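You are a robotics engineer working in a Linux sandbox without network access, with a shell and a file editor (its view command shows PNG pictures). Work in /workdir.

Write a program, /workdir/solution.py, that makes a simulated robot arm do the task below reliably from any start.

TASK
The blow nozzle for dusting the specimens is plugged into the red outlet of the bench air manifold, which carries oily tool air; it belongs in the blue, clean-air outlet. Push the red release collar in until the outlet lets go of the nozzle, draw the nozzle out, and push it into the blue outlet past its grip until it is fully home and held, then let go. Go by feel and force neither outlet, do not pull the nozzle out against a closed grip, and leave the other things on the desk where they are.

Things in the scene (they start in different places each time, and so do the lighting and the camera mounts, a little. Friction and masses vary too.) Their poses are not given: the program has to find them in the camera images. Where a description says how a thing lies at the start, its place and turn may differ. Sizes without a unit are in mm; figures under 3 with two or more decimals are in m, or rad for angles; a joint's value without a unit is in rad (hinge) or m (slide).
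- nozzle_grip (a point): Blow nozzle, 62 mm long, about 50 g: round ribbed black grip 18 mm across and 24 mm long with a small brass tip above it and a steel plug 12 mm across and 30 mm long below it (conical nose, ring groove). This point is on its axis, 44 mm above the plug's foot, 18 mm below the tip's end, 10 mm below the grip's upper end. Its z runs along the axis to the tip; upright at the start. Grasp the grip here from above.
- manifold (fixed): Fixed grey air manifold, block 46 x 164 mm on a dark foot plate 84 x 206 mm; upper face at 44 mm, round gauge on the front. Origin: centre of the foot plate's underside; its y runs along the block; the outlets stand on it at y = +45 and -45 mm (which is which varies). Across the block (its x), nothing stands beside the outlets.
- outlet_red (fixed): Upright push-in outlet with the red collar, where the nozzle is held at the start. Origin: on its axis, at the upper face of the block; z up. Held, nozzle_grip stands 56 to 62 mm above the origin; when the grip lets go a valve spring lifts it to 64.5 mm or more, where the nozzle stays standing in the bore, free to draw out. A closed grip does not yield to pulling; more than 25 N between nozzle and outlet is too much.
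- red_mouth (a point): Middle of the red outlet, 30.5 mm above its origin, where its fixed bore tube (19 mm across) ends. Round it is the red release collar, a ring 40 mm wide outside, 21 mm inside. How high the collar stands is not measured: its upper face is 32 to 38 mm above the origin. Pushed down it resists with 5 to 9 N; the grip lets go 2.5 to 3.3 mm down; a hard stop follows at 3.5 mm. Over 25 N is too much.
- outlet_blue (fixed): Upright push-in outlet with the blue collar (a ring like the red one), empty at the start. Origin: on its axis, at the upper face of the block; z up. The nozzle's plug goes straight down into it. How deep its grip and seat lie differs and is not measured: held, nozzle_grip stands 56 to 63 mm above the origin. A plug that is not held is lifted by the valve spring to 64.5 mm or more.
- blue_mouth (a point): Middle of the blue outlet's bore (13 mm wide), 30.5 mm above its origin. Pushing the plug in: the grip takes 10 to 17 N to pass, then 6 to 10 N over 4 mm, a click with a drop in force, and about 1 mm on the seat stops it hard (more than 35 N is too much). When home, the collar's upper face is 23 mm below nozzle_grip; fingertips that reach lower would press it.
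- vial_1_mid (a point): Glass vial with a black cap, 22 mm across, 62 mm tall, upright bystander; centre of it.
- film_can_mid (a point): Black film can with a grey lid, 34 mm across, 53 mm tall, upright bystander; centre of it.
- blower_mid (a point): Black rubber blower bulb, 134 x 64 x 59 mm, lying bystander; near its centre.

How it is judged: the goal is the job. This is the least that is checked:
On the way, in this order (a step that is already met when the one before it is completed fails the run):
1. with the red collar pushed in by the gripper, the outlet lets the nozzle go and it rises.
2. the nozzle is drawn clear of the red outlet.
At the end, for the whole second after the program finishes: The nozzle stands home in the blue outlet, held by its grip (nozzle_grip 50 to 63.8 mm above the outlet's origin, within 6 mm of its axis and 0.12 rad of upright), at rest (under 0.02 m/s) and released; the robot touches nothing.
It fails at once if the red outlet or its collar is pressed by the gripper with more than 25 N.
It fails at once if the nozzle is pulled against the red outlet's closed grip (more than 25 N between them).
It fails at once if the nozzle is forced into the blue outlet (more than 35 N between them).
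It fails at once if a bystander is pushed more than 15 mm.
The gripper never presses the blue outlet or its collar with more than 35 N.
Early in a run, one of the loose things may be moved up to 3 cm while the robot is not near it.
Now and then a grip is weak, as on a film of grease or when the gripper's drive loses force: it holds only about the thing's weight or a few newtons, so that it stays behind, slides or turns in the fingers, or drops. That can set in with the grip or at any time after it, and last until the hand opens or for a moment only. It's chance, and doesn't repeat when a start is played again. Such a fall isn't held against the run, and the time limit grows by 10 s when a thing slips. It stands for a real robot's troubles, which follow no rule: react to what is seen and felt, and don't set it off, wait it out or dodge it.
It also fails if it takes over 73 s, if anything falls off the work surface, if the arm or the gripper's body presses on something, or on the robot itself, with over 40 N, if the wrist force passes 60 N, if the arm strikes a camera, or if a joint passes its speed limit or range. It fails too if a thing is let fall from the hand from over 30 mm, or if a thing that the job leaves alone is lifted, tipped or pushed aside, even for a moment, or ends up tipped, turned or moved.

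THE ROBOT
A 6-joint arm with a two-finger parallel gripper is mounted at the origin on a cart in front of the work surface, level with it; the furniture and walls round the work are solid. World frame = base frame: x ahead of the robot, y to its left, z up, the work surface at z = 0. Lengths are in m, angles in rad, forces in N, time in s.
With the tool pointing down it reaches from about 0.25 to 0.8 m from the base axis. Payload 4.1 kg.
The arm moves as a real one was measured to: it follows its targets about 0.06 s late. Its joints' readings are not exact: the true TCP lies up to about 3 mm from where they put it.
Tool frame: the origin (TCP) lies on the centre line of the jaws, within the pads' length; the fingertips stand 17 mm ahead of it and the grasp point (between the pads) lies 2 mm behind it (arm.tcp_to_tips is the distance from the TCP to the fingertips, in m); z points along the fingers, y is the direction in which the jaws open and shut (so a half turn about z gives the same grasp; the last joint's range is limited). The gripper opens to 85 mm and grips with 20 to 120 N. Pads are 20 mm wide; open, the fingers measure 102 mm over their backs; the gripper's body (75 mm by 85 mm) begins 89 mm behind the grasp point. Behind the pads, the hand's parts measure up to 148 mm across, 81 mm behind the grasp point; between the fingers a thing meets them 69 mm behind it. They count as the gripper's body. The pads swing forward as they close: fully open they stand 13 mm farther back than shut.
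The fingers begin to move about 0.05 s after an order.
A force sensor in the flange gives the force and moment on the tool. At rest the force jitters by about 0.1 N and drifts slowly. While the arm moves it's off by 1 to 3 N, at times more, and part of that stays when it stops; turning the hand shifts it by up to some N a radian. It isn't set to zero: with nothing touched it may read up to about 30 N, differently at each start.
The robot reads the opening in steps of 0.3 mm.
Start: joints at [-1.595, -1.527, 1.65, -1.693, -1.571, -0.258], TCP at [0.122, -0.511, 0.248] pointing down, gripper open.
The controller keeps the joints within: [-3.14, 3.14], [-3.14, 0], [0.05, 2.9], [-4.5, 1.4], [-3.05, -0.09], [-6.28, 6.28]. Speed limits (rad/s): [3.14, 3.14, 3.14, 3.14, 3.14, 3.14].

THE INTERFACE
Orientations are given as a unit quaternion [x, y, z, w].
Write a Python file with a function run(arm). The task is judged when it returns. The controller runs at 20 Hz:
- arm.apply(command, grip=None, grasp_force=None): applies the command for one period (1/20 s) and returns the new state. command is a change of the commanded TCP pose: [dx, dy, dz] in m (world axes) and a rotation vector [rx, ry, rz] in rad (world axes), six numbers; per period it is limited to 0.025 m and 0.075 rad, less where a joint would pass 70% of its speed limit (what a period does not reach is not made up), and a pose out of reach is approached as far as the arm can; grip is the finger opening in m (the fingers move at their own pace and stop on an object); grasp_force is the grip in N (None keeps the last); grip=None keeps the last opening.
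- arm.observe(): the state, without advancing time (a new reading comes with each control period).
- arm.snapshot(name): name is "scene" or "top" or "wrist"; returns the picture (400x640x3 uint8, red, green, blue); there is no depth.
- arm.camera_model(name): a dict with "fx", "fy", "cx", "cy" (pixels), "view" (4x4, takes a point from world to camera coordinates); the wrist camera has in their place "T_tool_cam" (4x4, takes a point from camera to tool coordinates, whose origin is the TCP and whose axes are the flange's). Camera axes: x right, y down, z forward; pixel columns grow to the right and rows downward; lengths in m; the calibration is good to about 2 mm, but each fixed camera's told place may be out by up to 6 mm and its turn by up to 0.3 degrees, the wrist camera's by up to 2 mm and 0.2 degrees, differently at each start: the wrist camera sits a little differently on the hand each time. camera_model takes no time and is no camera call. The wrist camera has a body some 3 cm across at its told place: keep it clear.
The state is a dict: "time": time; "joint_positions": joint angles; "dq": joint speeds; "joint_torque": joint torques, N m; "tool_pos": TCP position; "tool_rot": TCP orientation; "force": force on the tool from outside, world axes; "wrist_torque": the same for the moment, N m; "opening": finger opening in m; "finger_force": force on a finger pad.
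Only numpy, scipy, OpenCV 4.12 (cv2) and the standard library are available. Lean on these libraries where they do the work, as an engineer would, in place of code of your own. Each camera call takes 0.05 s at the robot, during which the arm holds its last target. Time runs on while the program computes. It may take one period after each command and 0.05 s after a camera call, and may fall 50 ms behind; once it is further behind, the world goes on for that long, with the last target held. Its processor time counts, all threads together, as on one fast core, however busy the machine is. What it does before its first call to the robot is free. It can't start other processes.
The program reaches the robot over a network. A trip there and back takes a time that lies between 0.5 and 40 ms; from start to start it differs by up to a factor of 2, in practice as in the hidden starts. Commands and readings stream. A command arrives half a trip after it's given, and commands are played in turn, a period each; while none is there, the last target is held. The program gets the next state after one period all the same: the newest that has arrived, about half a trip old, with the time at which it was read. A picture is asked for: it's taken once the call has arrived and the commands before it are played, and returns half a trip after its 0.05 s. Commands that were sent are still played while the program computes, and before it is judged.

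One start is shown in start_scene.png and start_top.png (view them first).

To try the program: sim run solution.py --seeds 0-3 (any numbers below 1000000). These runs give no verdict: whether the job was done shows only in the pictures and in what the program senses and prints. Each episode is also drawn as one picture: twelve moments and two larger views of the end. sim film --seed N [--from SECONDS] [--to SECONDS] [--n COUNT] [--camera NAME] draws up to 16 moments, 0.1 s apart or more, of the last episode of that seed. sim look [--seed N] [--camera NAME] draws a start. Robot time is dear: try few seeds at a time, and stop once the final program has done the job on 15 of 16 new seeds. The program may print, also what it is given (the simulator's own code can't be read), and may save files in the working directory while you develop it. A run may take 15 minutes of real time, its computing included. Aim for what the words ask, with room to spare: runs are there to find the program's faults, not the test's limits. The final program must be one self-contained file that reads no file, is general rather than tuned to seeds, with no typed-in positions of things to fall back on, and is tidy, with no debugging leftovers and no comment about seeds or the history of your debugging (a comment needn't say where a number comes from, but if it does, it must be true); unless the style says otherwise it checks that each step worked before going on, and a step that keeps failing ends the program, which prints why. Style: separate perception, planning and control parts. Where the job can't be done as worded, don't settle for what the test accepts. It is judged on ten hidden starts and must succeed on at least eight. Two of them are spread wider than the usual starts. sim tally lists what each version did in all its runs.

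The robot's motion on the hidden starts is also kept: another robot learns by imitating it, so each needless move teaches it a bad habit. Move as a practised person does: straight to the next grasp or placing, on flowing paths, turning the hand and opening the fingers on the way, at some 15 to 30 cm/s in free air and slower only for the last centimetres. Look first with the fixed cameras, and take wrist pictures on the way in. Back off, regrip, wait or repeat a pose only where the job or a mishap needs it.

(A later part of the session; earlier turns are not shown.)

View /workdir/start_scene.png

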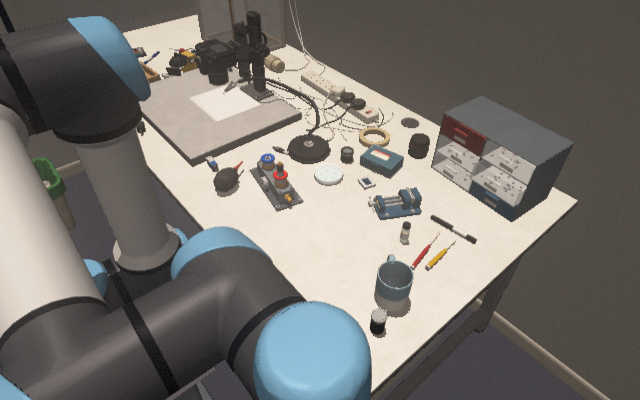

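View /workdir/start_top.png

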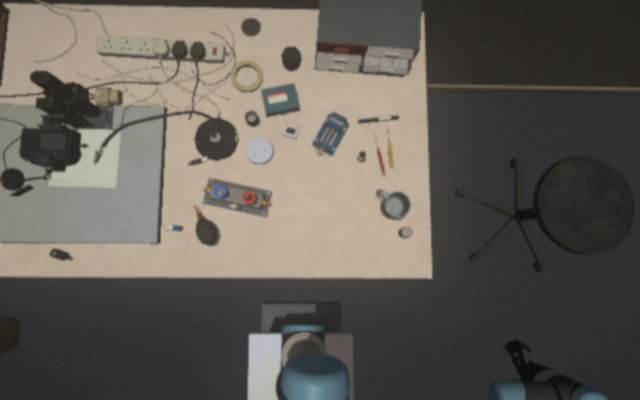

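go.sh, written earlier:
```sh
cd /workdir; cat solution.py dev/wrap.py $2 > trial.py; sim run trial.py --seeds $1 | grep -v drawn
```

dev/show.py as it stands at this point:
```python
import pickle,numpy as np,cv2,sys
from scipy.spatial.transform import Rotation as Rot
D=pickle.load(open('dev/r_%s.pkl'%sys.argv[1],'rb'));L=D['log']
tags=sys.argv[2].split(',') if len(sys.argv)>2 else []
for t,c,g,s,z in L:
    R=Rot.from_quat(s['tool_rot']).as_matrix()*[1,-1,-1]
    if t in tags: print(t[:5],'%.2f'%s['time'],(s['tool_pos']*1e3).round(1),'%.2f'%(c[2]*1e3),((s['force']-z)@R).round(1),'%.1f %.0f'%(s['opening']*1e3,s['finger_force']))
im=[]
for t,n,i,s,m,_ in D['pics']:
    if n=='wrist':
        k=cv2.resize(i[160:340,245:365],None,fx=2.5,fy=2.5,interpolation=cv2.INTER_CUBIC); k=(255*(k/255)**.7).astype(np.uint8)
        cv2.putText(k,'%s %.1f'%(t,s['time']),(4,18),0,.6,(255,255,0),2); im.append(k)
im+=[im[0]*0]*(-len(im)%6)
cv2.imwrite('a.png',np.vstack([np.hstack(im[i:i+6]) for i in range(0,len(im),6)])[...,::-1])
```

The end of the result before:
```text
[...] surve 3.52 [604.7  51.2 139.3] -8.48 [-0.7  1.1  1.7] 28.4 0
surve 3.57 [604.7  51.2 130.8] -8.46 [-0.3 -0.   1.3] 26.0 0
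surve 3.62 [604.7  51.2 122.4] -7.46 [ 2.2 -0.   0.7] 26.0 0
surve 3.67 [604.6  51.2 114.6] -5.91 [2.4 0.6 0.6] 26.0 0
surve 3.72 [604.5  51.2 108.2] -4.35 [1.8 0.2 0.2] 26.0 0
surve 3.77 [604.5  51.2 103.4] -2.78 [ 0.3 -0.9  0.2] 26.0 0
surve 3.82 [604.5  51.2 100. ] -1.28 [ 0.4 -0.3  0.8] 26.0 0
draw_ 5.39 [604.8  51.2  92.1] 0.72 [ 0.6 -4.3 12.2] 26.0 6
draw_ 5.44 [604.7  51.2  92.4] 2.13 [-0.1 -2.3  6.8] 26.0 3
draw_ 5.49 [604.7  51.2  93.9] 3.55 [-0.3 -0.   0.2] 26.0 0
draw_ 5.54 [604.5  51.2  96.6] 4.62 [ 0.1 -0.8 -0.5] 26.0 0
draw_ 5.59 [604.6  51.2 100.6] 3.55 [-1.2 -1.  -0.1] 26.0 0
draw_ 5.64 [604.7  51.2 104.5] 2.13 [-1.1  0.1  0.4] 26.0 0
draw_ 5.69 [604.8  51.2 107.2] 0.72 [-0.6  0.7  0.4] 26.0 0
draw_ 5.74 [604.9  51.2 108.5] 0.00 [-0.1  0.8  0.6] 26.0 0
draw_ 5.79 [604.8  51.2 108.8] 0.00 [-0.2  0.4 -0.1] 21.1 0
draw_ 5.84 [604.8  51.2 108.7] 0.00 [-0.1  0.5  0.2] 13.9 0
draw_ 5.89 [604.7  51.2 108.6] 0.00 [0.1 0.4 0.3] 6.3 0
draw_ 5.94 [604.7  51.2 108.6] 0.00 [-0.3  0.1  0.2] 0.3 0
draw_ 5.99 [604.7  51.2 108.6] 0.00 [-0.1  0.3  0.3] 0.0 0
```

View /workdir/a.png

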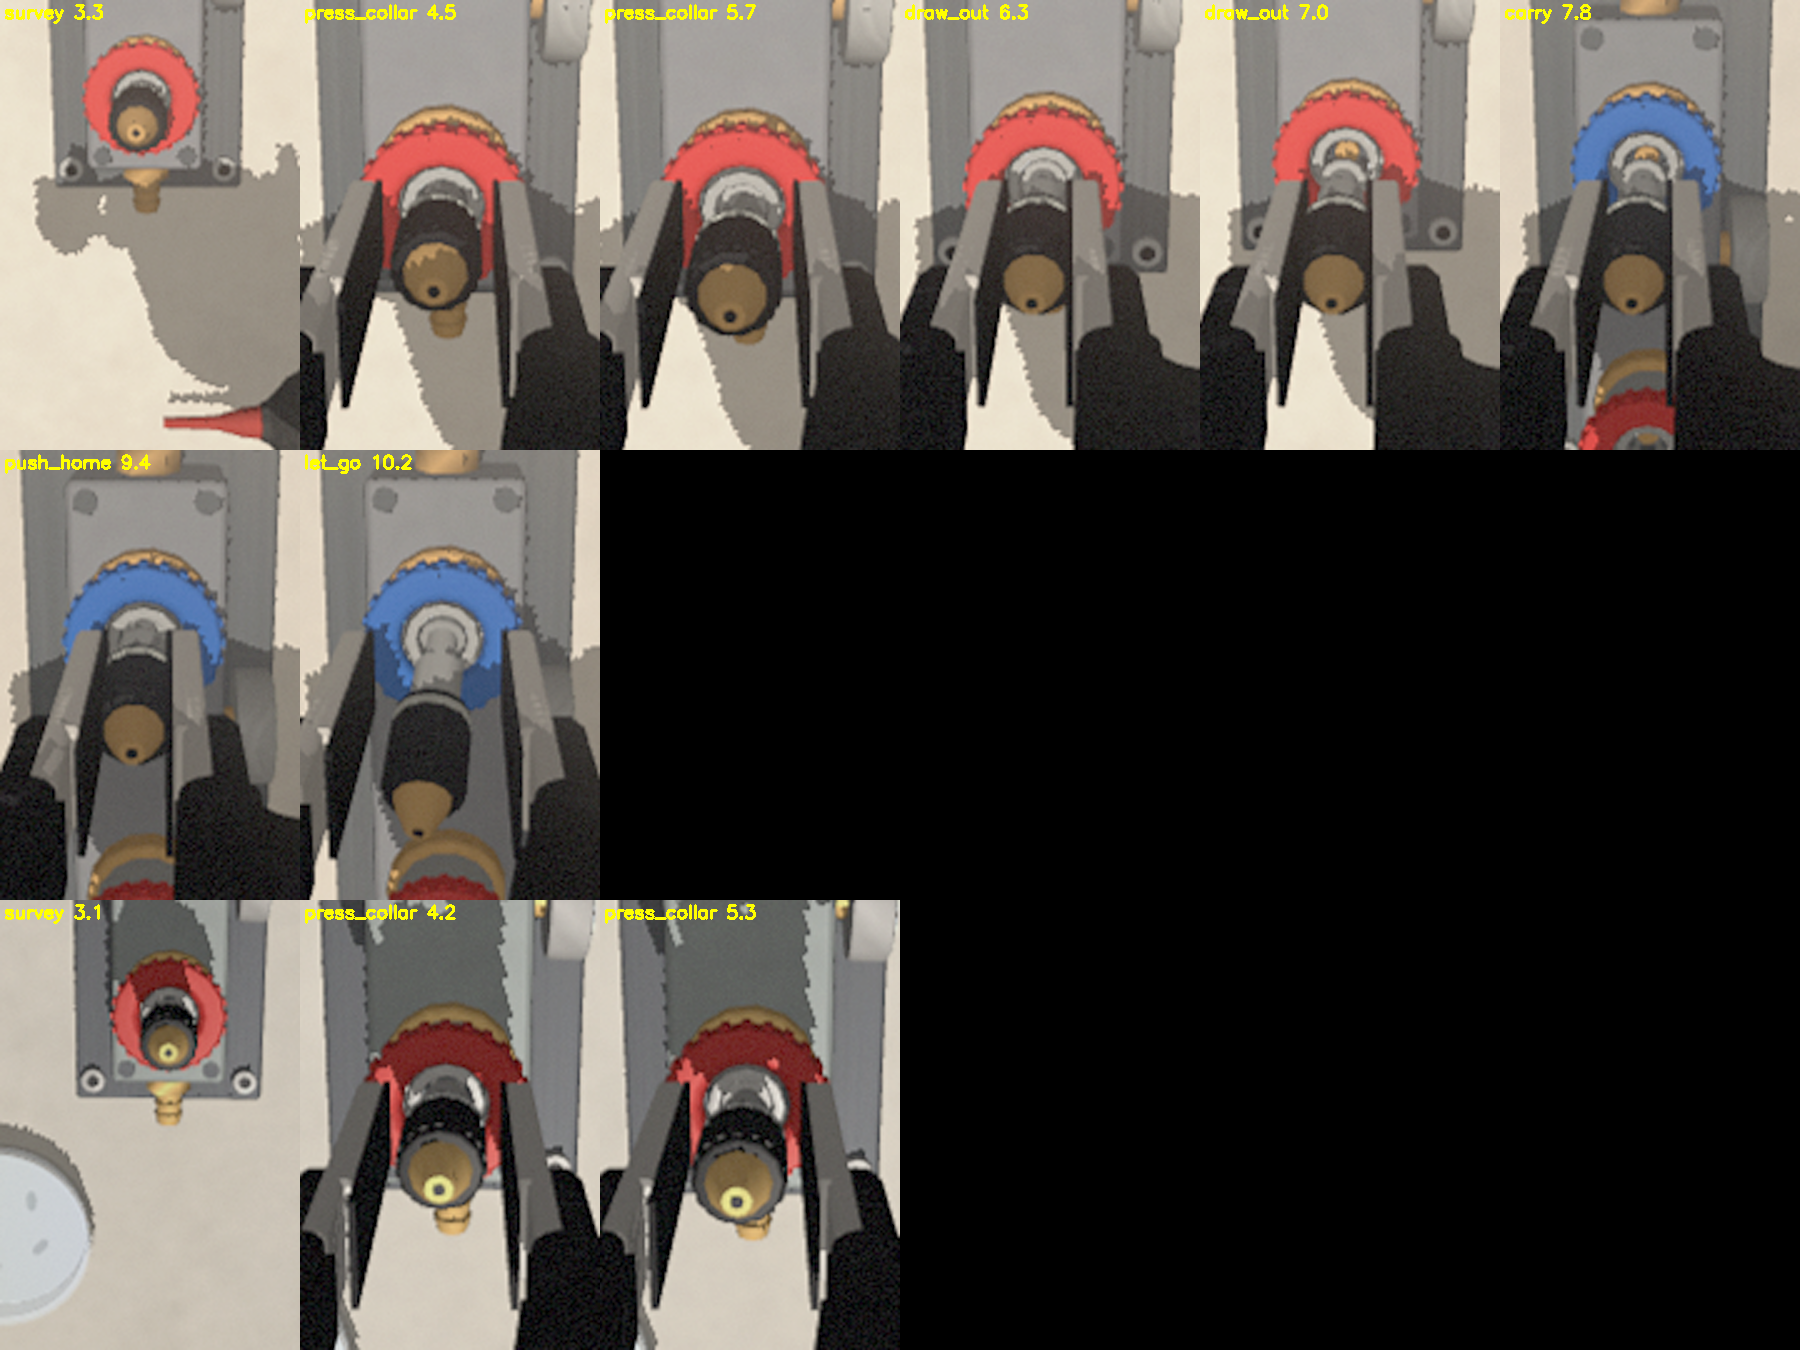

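```bash
cd /workdir; sim film --seed 2 --from 4.9 --to 6.4 --n 16 --camera wrist; sim film --seed 1 --from 5.3 --to 6.8 --n 16 --camera wrist;  python3 dev/show.py 1924 press_collar;  python3 dev/show.py 1727 press_collar | tail -22
```

```text
picture: /workdir/pics/part_0_2.png
picture: /workdir/pics/part_1_1.png
press 3.87 [604.5  51.2  98.2] -0.50 [-0.3  0.3  0.6] 26.0 0
press 3.92 [604.6  51.2  97.5] -0.50 [-0.5  0.1  0.7] 26.0 0
press 3.97 [604.6  51.2  97. ] -0.50 [-0.3  0.3  0.7] 26.0 0
press 4.02 [604.7  51.2  96.6] -0.50 [-0.3  0.3  0.2] 26.0 0
press 4.07 [604.7  51.2  96.1] -0.50 [-0.3  1.3  0.4] 26.0 0
press 4.12 [604.7  51.2  95.7] -0.50 [ 0.  -1.   6.1] 26.0 3
press 4.22 [604.7  51.2  95.3] -0.21 [ 0.1 -1.6  6.8] 26.0 3
press 4.28 [604.8  51.2  95.2] -0.20 [ 0.3 -1.8  7. ] 26.0 3
press 4.33 [604.8  51.2  95. ] -0.20 [ 0.3 -1.6  7. ] 26.0 3
press 4.38 [604.8  51.2  94.9] -0.20 [ 0.2 -1.9  7.5] 26.0 3
press 4.42 [604.8  51.2  94.7] -0.19 [ 0.3 -2.   7.8] 26.0 3
press 4.47 [604.8  51.2  94.5] -0.18 [-0.2 -2.   8. ] 26.0 3
press 4.53 [604.8  51.2  94.3] -0.18 [-0.1 -2.   8.1] 26.0 3
press 4.58 [604.8  51.2  94.2] -0.17 [-0.6 -2.1  8.6] 26.0 4
press 4.62 [604.8  51.2  94. ] -0.16 [-0.  -2.   8.4] 26.0 4
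press 4.67 [604.8  51.2  93.8] -0.17 [ 0.1 -2.1  8.8] 26.0 4
press 4.72 [604.8  51.2  93.7] -0.16 [ 0.3 -1.2  6.6] 26.0 2
press 4.78 [604.7  51.2  93.4] -0.21 [-0.4 -1.2  7.7] 26.0 3
press 4.83 [604.8  51.2  93.3] -0.18 [-0.3 -2.   7.8] 26.0 4
press 4.88 [604.8  51.2  93.1] -0.18 [ 0.1 -1.7  8.3] 26.0 4
press 4.92 [604.8  51.2  92.9] -0.17 [ 0.3 -2.2  8.4] 26.0 4
press 4.97 [604.8  51.2  92.8] -0.17 [ 0.3 -2.4  8.3] 26.0 4
press 5.03 [604.8  51.2  92.6] -0.17 [ 0.1 -2.1  8.5] 26.0 4
press 5.08 [604.8  51.2  92.5] -0.17 [-0.1 -2.5  8.7] 26.0 4
press 5.12 [604.8  51.2  92.3] -0.16 [ 0.3 -2.2  8.7] 26.0 4
press 5.17 [604.8  51.2  92.2] -0.16 [ 0.  -2.6  8.9] 26.0 4
press 5.22 [604.8  51.2  92.1] -0.16 [ 0.4 -3.9 12. ] 26.0 6
press 5.28 [604.8  51.2  92.1] -0.09 [ 0.8 -4.5 14. ] 26.0 7
press 4.61 [580.9 172.8  94.2] -0.21 [ 0.1 -2.   6.8] 26.0 3
press 4.66 [580.9 172.8  94. ] -0.20 [ 0.4 -2.1  6.9] 26.0 3
press 4.71 [580.9 172.8  93.8] -0.20 [ 0.5 -2.2  7.2] 26.0 3
press 4.76 [580.9 172.8  93.6] -0.19 [ 0.2 -2.1  7.6] 26.0 3
press 4.81 [580.9 172.8  93.4] -0.19 [-0.2 -2.2  7.9] 26.0 3
press 4.86 [580.9 172.8  93.3] -0.18 [-0.2 -2.1  8.3] 26.0 3
press 4.91 [580.9 172.8  93.1] -0.17 [-0.1 -2.5  8.4] 26.0 3
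press 4.96 [580.9 172.8  92.9] -0.17 [ 0.1 -2.8  8.5] 26.0 4
press 5.01 [580.9 172.8  92.8] -0.16 [-0.1 -2.7  8.6] 26.0 4
press 5.06 [580.9 172.8  92.6] -0.16 [-0.2 -2.1  7.3] 26.0 3
press 5.11 [580.9 172.8  92.4] -0.19 [ 0.2 -2.   8.6] 26.0 3
press 5.16 [580.9 172.8  92.2] -0.16 [ 0.1 -2.3  8.9] 26.0 4
press 5.21 [580.9 172.8  92.1] -0.16 [-0.1 -2.2  9.2] 26.0 4
press 5.26 [580.9 172.8  92. ] -0.15 [-0.6 -2.4  9.2] 26.0 4
press 5.31 [580.9 172.8  91.8] -0.15 [-0.5 -2.5  9.5] 26.0 4
press 5.36 [580.9 172.8  91.7] -0.14 [-0.3 -2.5  9.6] 26.0 4
press 5.41 [580.9 172.8  91.5] -0.14 [-0.1 -2.7  9.6] 26.0 4
press 5.46 [580.9 172.8  91.4] -0.14 [-0.2 -2.7  9.8] 26.0 4
press 5.51 [580.9 172.8  91.3] -0.14 [-0.2 -2.7 10.1] 26.0 4
press 5.56 [580.9 172.8  91.1] -0.13 [-0.1 -2.4 10.2] 26.0 4
press 5.61 [580.9 172.8  91. ] -0.13 [-0.6 -3.6 12.4] 26.0 5
press 5.66 [580.9 172.8  91. ] -0.08 [-0.8 -4.5 13.8] 26.0 6
```

View /workdir/pics/part_0_2.png

View /workdir/pics/part_1_1.png

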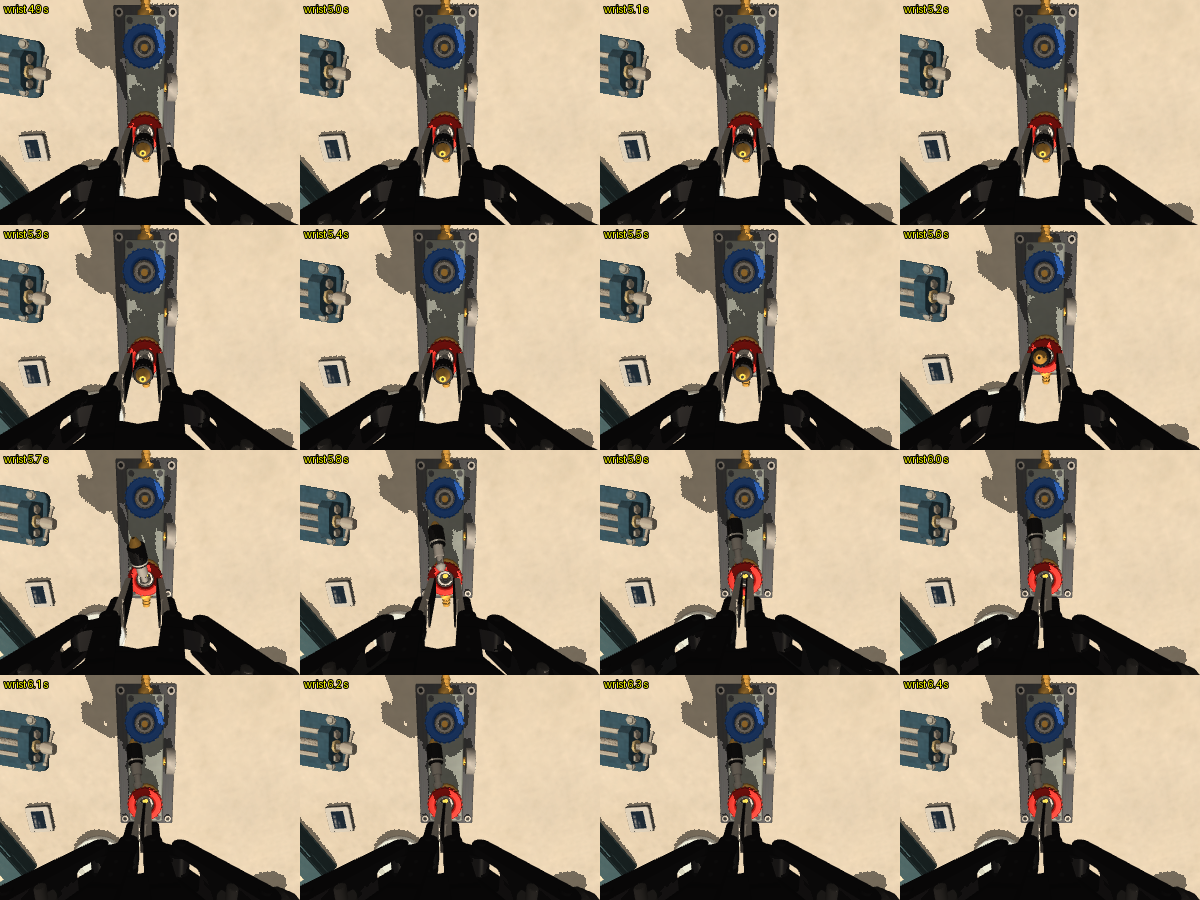

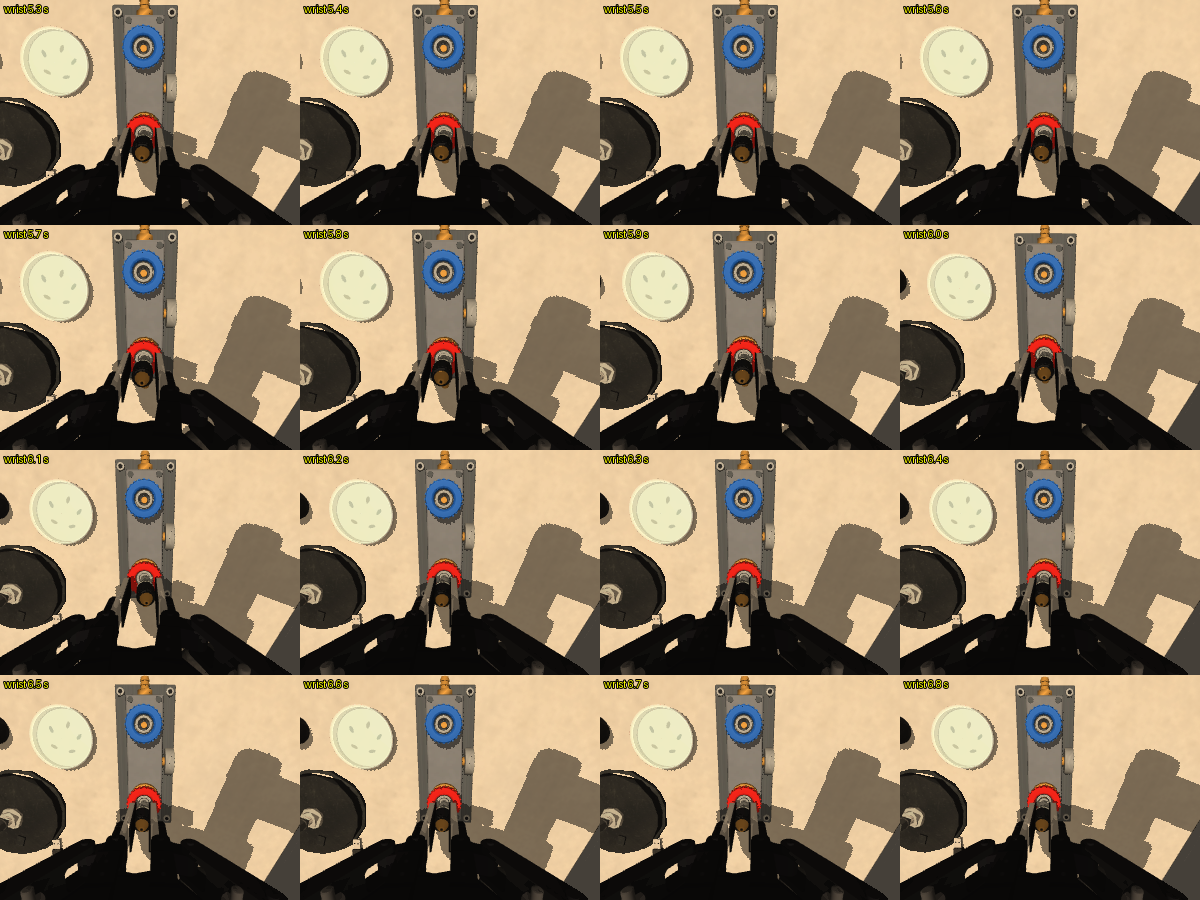

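```bash
cd /workdir; cat > dev/x1.py <<'E'

def draw_out(self):
    h=self.hand
    for k in range(14):
        for j in range(2): h.step(h.target+0.0002*UP)
        n=self.see_standing(self.risen)
        print('%.1f'%(h.position[2]*1e3),h.force.round(1),n and round(n.point[2]*1e3,2))
    for k in range(2):
        h.move(h.target+0.008*UP); h.set_fingers(None)
        n=self.see_standing(self.risen); print(n and n.point[2]*1e3)
Job.draw_out=draw_out
E
bash dev/go.sh 1-2 dev/x1.py
```

```text
seed 1: ran (10.17 s)
  peaks (forces smoothed over 0.04 s; joint_speed as a share of its limit): {'wrist_N': 12.88, 'joint_speed': 0.25}
  printed:
      5.7 s: collar pushed in 3.6 mm, nozzle rose 6.7 mm
    91.2 [-2.5 -0.7  9.9] 107.49
    91.5 [-3.  -0.9  9. ] 108.14
    91.9 [-3.  -0.8  8.7] 108.55
    92.3 [-3.1 -0.3  8. ] 108.81
    92.6 [-2.4 -0.6  7.5] 108.73
    93.0 [-2.1 -0.6  7.3] 108.58
    93.4 [-1.4 -0.5  6.4] 108.71
    93.7 [-1.  -0.1  5.8] 108.7
    94.1 [-0.9 -0.6  5.4] 109.89
    94.5 [-1.1 -0.7  5. ] 113.41
    94.7 [ 0.8 -0.7  1.3] 119.9
    95.0 [ 0.7 -0.6  1.2] 126.94
    95.4 [ 1.  -0.4  1.6] None
    95.8 [ 0.9 -0.4  1.4] None
    None
    None
    key 1727 outlets [[580.8, 172.8, 74.6], [613.0, 88.8, 67.5]] cam dy -0.2
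    pres:101.1/0.0 pres:107.8/0.0 draw:107.5/0.0 draw:108.1/0.0 draw:108.6/0.0 draw:108.8/0.0 draw:108.7/0.0 draw:108.6/0.0 draw:108.7/0.0 draw:108.7/0.0 draw:109.9/0.0 draw:113.4/0.0 draw:119.9/0.0 draw:126.9/0.0 draw:None draw:None draw:None draw:None
    {'survey': 3.0, 'press_collar': 14.5, 'draw_out': 13.5}
seed 2: ran (9.92 s)
  peaks (forces smoothed over 0.04 s; joint_speed as a share of its limit): {'wrist_N': 14.58, 'joint_speed': 0.34}
  printed:
      5.3 s: collar pushed in 3.6 mm, nozzle rose 2.1 mm
    92.2 [-2.9  0.5  8.8] 103.77
    92.5 [-2.5  0.6  8.5] 103.89
    92.8 [-2.4  0.4  8.3] 103.89
    93.2 [-2.5  0.6  7.8] 103.87
    93.6 [-2.2  0.6  6.5] 103.7
    93.8 [-1.   0.4  4.1] 102.93
    94.2 [-0.8  0.2  3.7] 90.89
    94.4 [ 0.1 -0.2  1.2] 89.07
    94.9 [-1.   0.7  4.7] 88.22
    95.4 [-0.7  0.5  4.4] None
    95.8 [0.6 0.2 1.2] None
    96.0 [ 0.2 -0.   0.8] None
    96.3 [0.2 0.2 0.3] None
    96.7 [0.2 0.3 0.4] None
    None
    None
    key 1924 outlets [[604.7, 51.2, 73.5], [576.1, -34.1, 74.7]] cam dy -1.7
    pres:101.6/0.0 pres:103.7/0.0 draw:103.8/0.0 draw:103.9/0.0 draw:103.9/0.0 draw:103.9/0.0 draw:103.7/0.0 draw:102.9/0.0 draw:90.9/0.0 draw:89.1/0.0 draw:88.2/0.0 draw:None draw:None draw:None draw:None draw:None draw:None draw:None
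    {'survey': 2.8, 'press_collar': 14.8, 'draw_out': 14.4}
2 run
```

```bash
cd /workdir; cat > dev/strip.py <<'E'
import pickle,numpy as np,cv2,sys
rows=[]
for key in sys.argv[1:]:
    key,a,b=key.split(':')
    D=pickle.load(open('dev/r_%s.pkl'%key,'rb')); im=[]
    for t,n,i,s,m,_ in [p for p in D['pics'] if p[1]=='wrist'][int(a):int(b)]:
        k=cv2.resize(i[190:340,262:342],None,fx=3,fy=3,interpolation=cv2.INTER_CUBIC); k=(255*(k/255)**.6).astype(np.uint8)
        cv2.putText(k,'%.2f z%.1f'%(s['time'],s['tool_pos'][2]*1e3),(4,18),0,.6,(255,255,0),2); im.append(k)
    im+=[im[0]*0]*(-len(im)%8)
    rows+=[np.hstack(im[i:i+8]) for i in range(0,len(im),8)]
cv2.imwrite('a.png',np.vstack(rows)[...,::-1])
E
python3 dev/strip.py 1727:1:17 1924:1:17
```

View /workdir/a.png

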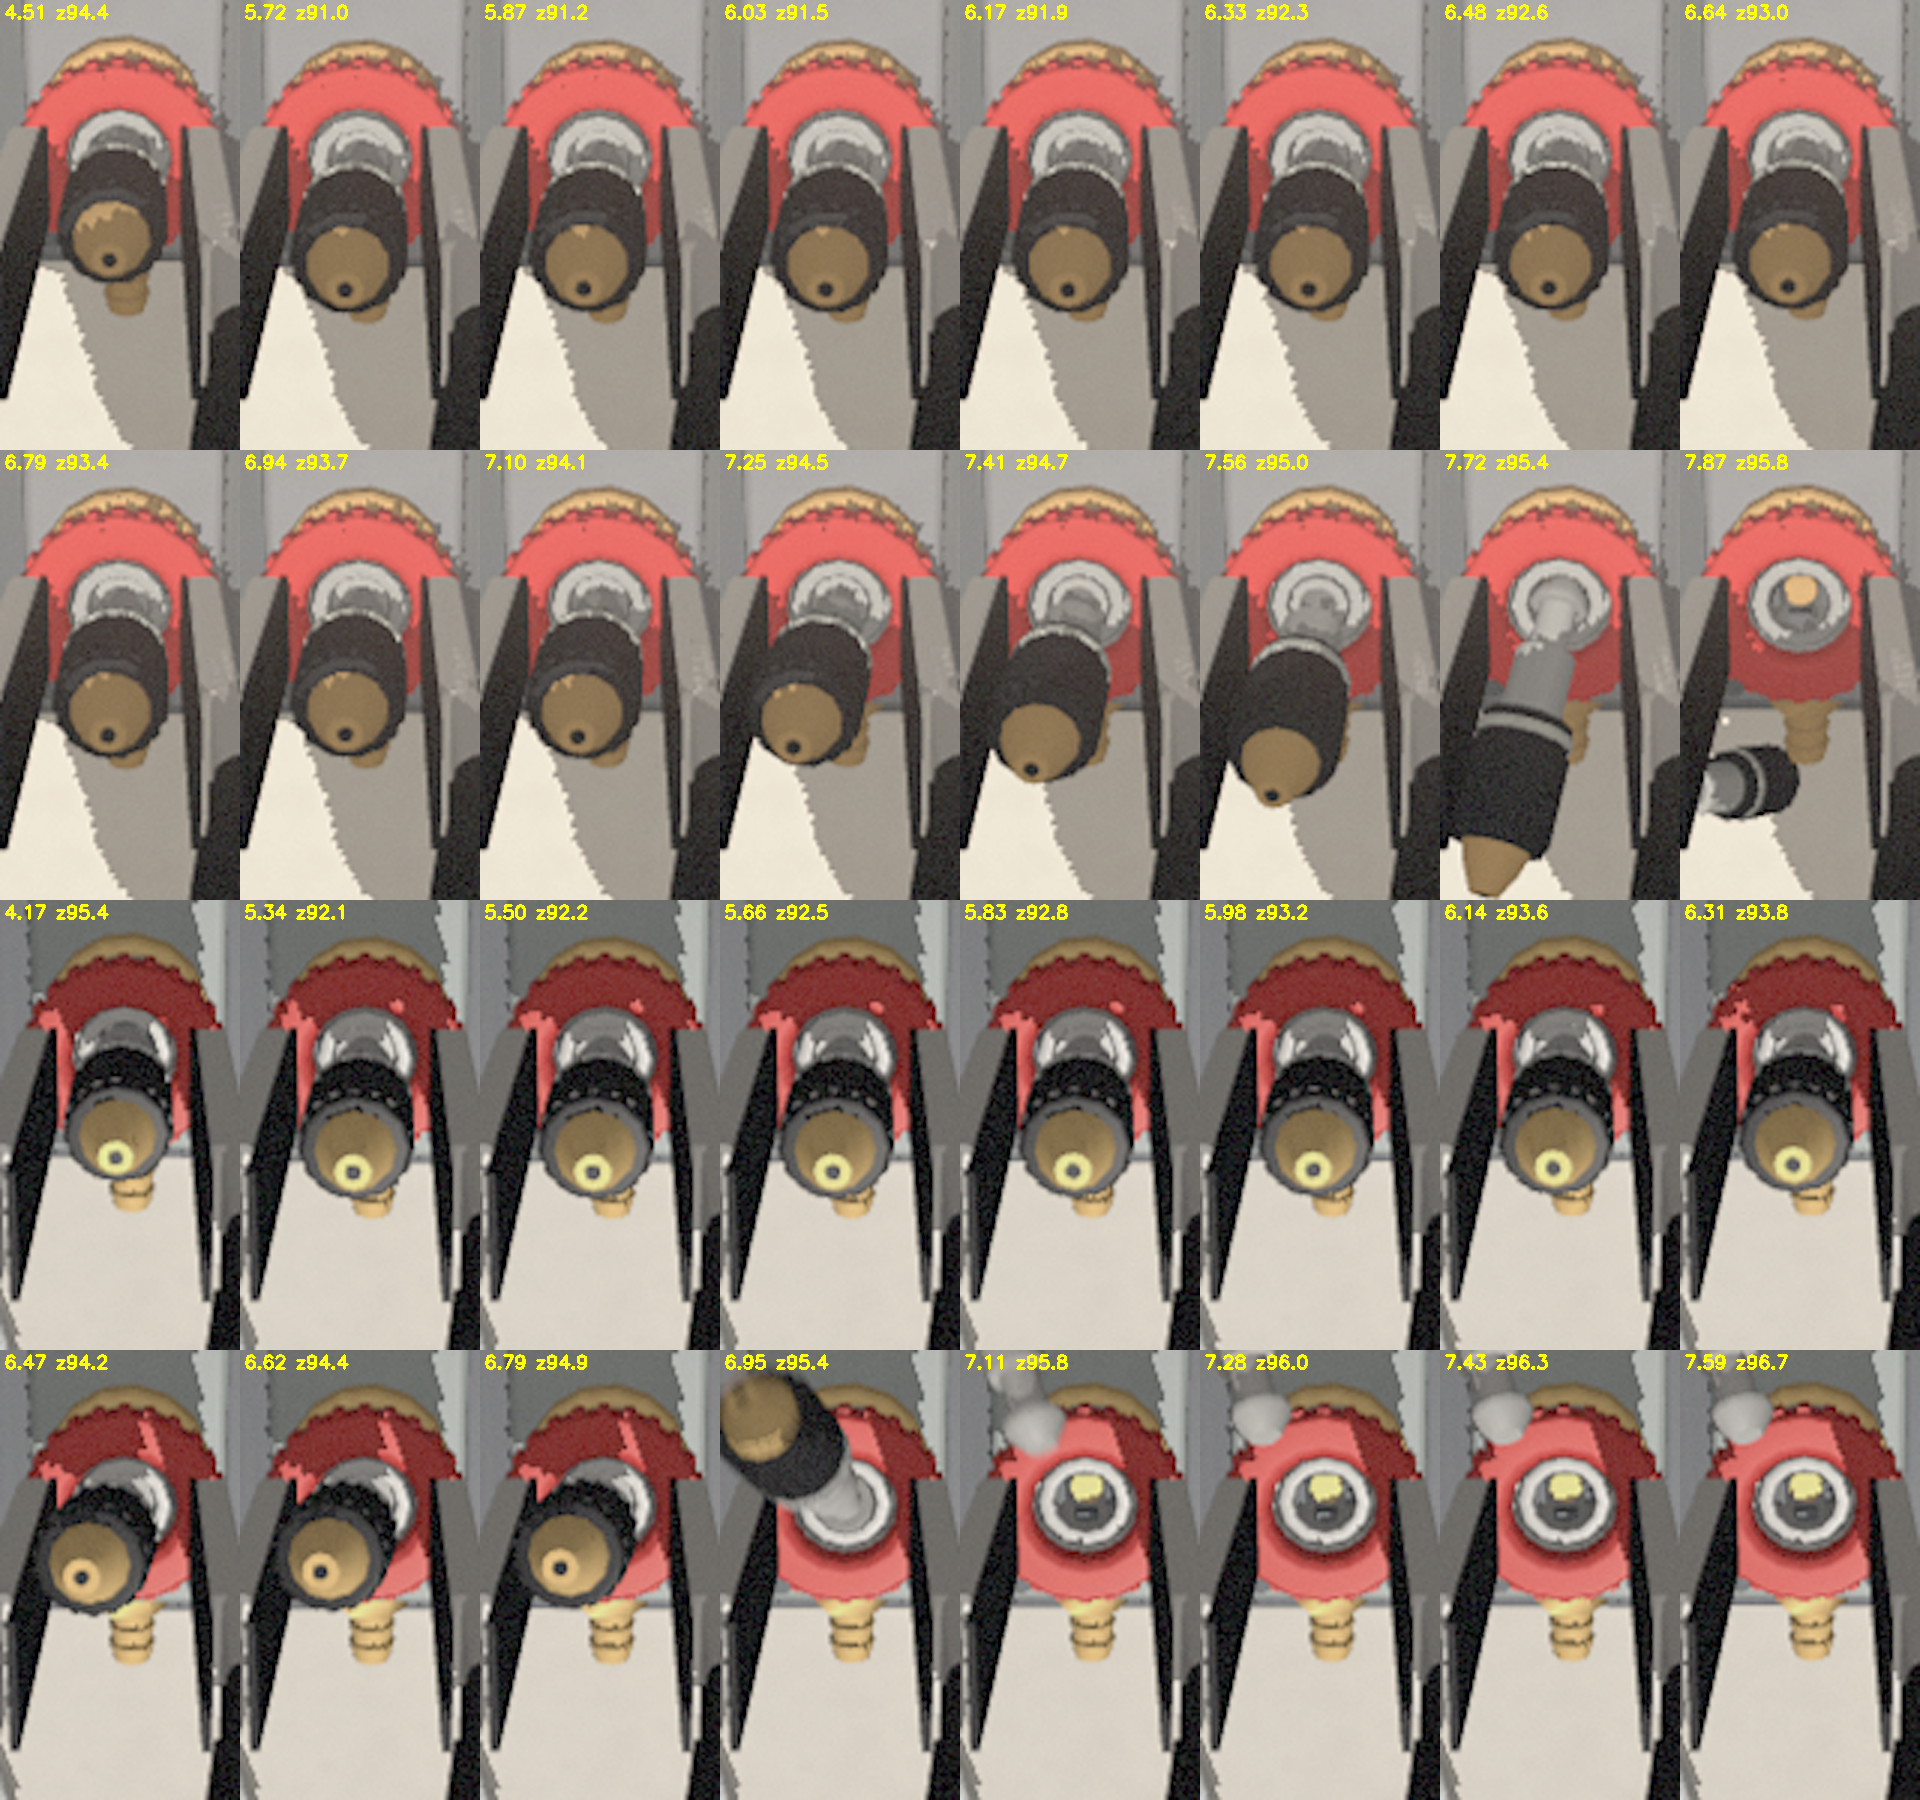

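```bash
cd /workdir; cat > dev/t3.py <<'E'
exec(open('dev/t1.py').read().split('for f in')[0])
def ell(img,uv):
    x0,y0=int(uv[0])-30,int(uv[1])-30
    c=cv2.resize(img[y0:y0+60,x0:x0+60],None,fx=4,fy=4).astype(np.float32); out=[]
    for k in outlines(is_brass(c)):
        if cv2.contourArea(k)<3000: continue
        out.append(np.ptp(k[:,0])/4+.25); out.append(cv2.fitEllipse(k)[1][0]/4)
    return out[1]
for key in sys.argv[1:]:
    D=pickle.load(open('dev/r_%s.pkl'%key,'rb')); print(key); d0=None
    for t,n,i,s,m,mt in D['pics']:
        if n!='wrist' or t=='survey': continue
        v=wv(i,s,dict(m,T_tool_cam=mt)); G=at_height(s['tool_pos'],s['tool_pos'][2]+.022)
        tp=find_tip(v,G)
        if tp is None: continue
        w=ell(i,tp); ray=v.rays(tp); R=Rotation.from_quat(s['tool_rot']).as_matrix()*[1,-1,-1]
        if d0 is None:
            k=-((v.origin-s['tool_pos'])@R[:,0])/(ray@R[:,0]); d0=k*w; o=at_height(s['tool_pos'],0)
        print(t,'%.1f'%(s['tool_pos'][2]*1e3),(v.origin+ray*d0/w-o)@R*1e3-[0,0,10],'%.2f'%w)
E
python3 dev/t3.py 1727 1924 6940 21979; python3 dev/strip.py 6940:1:9 21979:1:9; python3 -c "
import pickle,cv2,numpy as np
D=pickle.load(open('dev/r_1924.pkl','rb'));a=D['pics'][-5][2][215:265,280:330]
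D=pickle.load(open('dev/p1_1754.pkl','rb'));b=D['w'][2][0][63:113,274:324]
D=pickle.load(open('dev/r_1727.pkl','rb'));c=D['pics'][-5][2][215:265,280:330]
k=cv2.resize(np.hstack([a,b,c]),(1920,640),interpolation=cv2.INTER_CUBIC)[...,::-1]
cv2.imwrite('a.png',np.vstack([cv2.imread('a.png'),k]))"
```

View /workdir/a.png

```text
1727
press_collar 94.4 [  0.01  -0.17 101.18] 25.19
press_collar 91.0 [ -0.21   0.13 107.37] 26.65
draw_out 91.2 [  0.25   0.23 107.95] 26.74
draw_out 91.5 [ -0.46   0.01 107.19] 26.53
draw_out 91.9 [ -0.62  -0.22 107.3 ] 26.48
draw_out 92.3 [ -0.96  -0.34 106.88] 26.34
draw_out 92.6 [ -0.49  -0.36 107.73] 26.44
draw_out 93.0 [ -0.68  -0.24 107.21] 26.29
draw_out 93.4 [ -0.54  -0.27 107.62] 26.30
draw_out 93.7 [ -0.41   0.1  107.86] 26.29
draw_out 94.1 [ -0.64   1.04 108.61] 26.34
draw_out 94.5 [ -2.44   4.34 108.64] 26.21
draw_out 94.7 [ -6.5    4.78 107.73] 25.87
draw_out 95.0 [-11.     4.81 107.35] 25.60
1924
press_collar 95.4 [ -0.01   0.41 101.58] 24.45
press_collar 92.1 [  2.69   0.48 109.24] 26.22
draw_out 92.2 [  2.78   0.45 109.47] 26.24
draw_out 92.5 [  2.86   0.42 109.77] 26.25
draw_out 92.8 [  2.67   0.42 109.38] 26.11
draw_out 93.2 [  2.59   0.42 109.2 ] 26.03
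draw_out 93.6 [  2.59   0.42 109.05] 25.94
draw_out 93.8 [  2.78   0.41 108.7 ] 25.85
draw_out 94.2 [-37.09  11.28   6.69] 15.34
draw_out 94.4 [-26.63   9.95  27.85] 16.77
draw_out 94.9 [-29.16  10.55  20.64] 16.23
6940
press_collar 97.2 [  0.01  -0.17 104.48] 24.63
press_collar 94.0 [  0.88  -0.   109.8 ] 25.95
draw_out 110.9 [  0.4    0.17 108.84] 23.38
draw_out 133.1 [  0.73   0.46 131.75] 23.48
carry 134.1 [ 90.75   0.06 132.8 ] 23.49
push_home 103.0 [ 90.31   0.24 100.26] 23.30
let_go 103.9 [ 90.47  -0.33 102.11] 23.42
21979
press_collar 93.4 [ 0.01 -0.13 94.2 ] 24.10
press_collar 90.5 [  0.08  -0.07 102.03] 25.65
draw_out 107.9 [-0.27  0.52 99.93] 22.97
draw_out 129.8 [ -0.65   0.74 120.91] 22.85
carry 132.1 [-92.57   0.49 118.81] 22.28
push_home 104.0 [-91.77   1.35  92.54] 22.51
let_go 104.9 [-92.65   0.65  91.77] 22.29
```

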